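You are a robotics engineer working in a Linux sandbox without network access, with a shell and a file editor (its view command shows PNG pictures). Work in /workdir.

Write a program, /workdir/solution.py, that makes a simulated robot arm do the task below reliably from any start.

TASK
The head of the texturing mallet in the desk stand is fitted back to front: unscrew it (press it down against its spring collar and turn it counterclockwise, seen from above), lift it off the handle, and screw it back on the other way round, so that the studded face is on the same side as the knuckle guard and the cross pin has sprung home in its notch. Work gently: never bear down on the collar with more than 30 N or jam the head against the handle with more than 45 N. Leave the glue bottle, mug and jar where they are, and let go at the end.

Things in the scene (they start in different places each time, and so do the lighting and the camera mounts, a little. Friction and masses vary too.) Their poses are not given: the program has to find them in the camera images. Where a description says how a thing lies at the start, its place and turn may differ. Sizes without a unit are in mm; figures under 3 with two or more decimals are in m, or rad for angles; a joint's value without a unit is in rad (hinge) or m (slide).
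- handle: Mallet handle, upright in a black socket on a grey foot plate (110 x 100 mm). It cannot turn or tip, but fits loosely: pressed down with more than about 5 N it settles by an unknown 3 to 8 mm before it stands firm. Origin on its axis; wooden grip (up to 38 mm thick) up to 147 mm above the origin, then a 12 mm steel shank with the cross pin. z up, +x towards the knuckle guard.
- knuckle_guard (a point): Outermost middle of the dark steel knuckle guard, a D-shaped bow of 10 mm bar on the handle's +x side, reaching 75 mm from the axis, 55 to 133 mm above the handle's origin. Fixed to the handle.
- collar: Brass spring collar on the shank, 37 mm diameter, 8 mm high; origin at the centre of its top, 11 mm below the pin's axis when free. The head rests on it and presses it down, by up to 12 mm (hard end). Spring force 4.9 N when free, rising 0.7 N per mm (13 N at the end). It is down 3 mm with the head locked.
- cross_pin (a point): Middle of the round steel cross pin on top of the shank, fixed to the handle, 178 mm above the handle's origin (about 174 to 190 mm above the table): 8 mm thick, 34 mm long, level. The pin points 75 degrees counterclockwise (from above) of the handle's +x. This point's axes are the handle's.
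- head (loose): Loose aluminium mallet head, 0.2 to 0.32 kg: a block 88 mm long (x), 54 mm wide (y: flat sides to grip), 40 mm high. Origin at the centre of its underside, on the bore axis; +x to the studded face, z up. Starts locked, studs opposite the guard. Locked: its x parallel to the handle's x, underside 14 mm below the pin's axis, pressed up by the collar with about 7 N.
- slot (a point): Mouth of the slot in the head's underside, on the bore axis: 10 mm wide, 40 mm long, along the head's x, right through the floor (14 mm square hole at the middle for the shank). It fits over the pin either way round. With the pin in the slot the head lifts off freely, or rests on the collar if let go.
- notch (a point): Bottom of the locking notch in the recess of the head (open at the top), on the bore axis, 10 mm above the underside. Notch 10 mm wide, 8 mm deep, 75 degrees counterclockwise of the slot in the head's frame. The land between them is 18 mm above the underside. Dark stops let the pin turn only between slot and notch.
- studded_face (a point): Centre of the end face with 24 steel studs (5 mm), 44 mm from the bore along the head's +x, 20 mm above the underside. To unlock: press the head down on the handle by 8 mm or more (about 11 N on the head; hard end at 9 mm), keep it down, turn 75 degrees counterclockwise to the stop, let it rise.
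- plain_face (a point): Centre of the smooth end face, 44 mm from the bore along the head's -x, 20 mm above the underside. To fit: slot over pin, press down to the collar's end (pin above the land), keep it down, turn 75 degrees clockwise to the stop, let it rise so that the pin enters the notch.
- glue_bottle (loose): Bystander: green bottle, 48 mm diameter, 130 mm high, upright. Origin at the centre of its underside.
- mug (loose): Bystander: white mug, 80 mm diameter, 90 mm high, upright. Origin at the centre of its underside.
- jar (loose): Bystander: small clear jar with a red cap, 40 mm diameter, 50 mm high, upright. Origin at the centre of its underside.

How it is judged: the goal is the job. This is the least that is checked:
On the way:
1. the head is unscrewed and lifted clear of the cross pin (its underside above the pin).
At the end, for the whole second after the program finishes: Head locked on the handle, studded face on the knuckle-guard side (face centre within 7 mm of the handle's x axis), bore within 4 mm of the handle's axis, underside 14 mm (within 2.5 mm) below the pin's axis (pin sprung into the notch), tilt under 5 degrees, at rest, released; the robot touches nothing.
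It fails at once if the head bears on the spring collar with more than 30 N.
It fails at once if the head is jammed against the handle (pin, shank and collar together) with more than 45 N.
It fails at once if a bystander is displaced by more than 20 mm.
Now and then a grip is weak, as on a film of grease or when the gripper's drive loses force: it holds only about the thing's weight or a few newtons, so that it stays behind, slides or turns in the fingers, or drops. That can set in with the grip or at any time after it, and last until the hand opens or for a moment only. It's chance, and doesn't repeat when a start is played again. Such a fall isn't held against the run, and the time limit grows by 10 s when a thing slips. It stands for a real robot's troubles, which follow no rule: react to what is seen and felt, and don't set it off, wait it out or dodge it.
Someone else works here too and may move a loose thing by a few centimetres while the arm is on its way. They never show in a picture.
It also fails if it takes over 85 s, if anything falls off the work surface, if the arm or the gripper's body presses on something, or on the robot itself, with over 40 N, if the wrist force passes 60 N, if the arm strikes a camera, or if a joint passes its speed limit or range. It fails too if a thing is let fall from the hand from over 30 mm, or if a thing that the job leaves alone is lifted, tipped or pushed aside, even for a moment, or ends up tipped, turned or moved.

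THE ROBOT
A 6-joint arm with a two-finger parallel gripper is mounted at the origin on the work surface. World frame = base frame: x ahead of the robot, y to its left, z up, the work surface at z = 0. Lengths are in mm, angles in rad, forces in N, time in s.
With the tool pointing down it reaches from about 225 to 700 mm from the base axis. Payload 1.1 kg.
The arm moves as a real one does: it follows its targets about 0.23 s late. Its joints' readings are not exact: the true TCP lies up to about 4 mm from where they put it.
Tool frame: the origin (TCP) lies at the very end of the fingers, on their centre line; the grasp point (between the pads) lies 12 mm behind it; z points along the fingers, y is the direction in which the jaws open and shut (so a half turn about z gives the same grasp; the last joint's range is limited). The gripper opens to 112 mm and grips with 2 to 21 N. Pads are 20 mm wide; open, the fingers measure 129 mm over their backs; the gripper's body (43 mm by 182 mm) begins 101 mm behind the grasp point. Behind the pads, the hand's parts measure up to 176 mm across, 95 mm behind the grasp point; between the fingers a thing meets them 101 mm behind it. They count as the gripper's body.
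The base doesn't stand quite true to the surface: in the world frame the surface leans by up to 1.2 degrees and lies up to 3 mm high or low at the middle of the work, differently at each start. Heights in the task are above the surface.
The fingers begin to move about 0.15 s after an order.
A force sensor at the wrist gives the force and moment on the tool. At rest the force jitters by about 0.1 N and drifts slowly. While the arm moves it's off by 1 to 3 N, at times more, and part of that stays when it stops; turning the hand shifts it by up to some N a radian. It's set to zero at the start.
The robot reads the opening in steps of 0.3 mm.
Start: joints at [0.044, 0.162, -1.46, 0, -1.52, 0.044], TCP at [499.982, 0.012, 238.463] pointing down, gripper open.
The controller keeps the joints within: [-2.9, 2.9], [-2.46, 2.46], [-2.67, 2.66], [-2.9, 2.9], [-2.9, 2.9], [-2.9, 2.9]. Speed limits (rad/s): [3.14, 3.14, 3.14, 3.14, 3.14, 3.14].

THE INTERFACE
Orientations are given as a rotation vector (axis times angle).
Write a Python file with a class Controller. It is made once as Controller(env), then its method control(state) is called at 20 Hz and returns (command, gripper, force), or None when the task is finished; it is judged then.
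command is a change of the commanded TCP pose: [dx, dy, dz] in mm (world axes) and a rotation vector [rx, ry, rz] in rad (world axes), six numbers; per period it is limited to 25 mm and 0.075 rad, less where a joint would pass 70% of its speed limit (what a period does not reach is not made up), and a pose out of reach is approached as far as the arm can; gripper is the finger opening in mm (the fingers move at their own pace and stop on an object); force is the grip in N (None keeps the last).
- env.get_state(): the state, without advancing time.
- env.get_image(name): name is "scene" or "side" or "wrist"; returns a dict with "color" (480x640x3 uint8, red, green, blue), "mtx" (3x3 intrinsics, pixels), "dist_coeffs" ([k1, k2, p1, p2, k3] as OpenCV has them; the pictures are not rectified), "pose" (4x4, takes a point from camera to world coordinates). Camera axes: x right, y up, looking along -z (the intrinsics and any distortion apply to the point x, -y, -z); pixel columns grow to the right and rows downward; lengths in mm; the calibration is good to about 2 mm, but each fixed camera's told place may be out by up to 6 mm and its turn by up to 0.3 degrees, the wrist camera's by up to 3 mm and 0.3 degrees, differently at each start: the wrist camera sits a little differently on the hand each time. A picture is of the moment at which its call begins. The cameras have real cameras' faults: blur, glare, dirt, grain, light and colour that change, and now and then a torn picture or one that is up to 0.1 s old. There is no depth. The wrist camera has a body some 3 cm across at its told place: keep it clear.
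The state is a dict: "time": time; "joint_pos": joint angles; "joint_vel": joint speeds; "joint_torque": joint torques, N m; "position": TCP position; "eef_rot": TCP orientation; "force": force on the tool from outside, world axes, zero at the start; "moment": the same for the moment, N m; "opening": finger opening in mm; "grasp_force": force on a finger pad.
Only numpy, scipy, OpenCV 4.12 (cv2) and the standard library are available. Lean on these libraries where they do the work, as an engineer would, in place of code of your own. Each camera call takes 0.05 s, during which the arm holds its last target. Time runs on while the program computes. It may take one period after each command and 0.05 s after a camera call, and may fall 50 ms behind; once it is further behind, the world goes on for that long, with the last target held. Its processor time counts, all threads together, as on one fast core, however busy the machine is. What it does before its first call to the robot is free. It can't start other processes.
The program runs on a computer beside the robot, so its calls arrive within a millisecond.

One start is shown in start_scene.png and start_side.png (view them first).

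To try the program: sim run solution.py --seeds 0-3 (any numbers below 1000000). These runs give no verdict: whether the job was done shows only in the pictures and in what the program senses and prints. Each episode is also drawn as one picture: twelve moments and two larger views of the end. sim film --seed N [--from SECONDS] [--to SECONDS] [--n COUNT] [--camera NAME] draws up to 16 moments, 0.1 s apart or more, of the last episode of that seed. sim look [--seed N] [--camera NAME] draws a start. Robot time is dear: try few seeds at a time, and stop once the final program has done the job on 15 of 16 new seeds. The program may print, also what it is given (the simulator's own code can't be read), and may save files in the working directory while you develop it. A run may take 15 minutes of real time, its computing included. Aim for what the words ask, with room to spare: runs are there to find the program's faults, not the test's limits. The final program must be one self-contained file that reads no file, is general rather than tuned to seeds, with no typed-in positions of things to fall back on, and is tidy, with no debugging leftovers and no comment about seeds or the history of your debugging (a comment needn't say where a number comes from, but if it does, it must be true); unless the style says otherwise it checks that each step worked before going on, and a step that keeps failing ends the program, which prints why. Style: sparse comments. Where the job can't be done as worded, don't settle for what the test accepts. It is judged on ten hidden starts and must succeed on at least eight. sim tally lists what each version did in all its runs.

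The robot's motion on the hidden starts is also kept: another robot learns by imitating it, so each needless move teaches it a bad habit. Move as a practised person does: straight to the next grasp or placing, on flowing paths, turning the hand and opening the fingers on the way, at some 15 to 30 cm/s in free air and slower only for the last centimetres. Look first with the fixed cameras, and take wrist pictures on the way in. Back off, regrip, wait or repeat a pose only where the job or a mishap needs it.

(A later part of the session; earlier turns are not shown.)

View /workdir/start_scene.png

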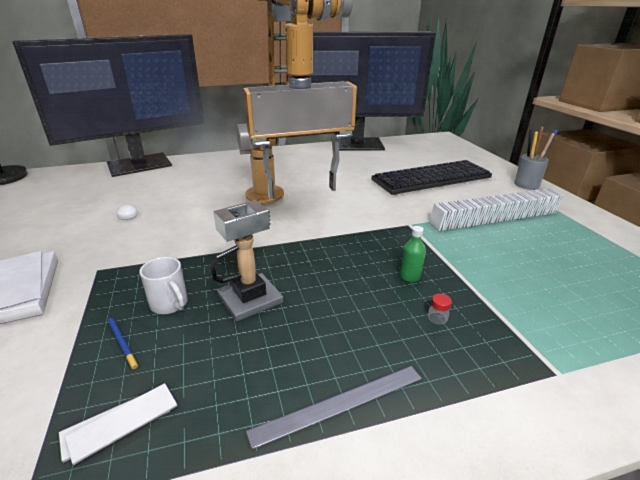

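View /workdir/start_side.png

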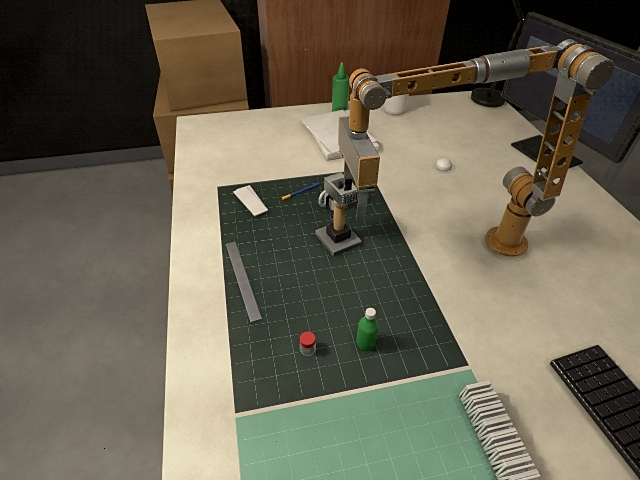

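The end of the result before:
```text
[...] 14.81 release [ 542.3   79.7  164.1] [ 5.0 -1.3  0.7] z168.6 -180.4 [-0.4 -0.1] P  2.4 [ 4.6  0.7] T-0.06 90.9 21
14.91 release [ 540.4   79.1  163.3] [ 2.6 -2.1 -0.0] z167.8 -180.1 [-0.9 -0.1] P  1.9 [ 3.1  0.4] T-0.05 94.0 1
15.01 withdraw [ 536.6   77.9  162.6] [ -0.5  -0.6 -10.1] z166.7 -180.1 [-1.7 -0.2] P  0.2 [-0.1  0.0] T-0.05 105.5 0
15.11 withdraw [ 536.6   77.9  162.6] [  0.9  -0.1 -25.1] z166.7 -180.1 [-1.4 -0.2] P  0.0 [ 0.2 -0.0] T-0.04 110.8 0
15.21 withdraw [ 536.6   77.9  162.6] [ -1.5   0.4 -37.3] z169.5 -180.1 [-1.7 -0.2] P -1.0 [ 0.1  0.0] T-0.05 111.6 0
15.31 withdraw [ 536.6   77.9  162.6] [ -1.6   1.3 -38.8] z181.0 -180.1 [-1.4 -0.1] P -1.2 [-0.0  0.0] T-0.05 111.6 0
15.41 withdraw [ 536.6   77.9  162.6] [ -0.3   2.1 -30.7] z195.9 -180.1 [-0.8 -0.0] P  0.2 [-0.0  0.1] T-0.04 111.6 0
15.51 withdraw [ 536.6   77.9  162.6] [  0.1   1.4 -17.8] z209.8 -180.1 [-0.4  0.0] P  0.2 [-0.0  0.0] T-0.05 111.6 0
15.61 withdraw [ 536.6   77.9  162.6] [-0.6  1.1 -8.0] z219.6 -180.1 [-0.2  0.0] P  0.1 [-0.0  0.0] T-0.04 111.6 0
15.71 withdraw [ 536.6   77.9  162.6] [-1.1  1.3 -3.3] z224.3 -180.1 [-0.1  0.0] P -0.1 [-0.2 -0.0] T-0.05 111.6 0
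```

View /workdir/pics/film_14_1.png

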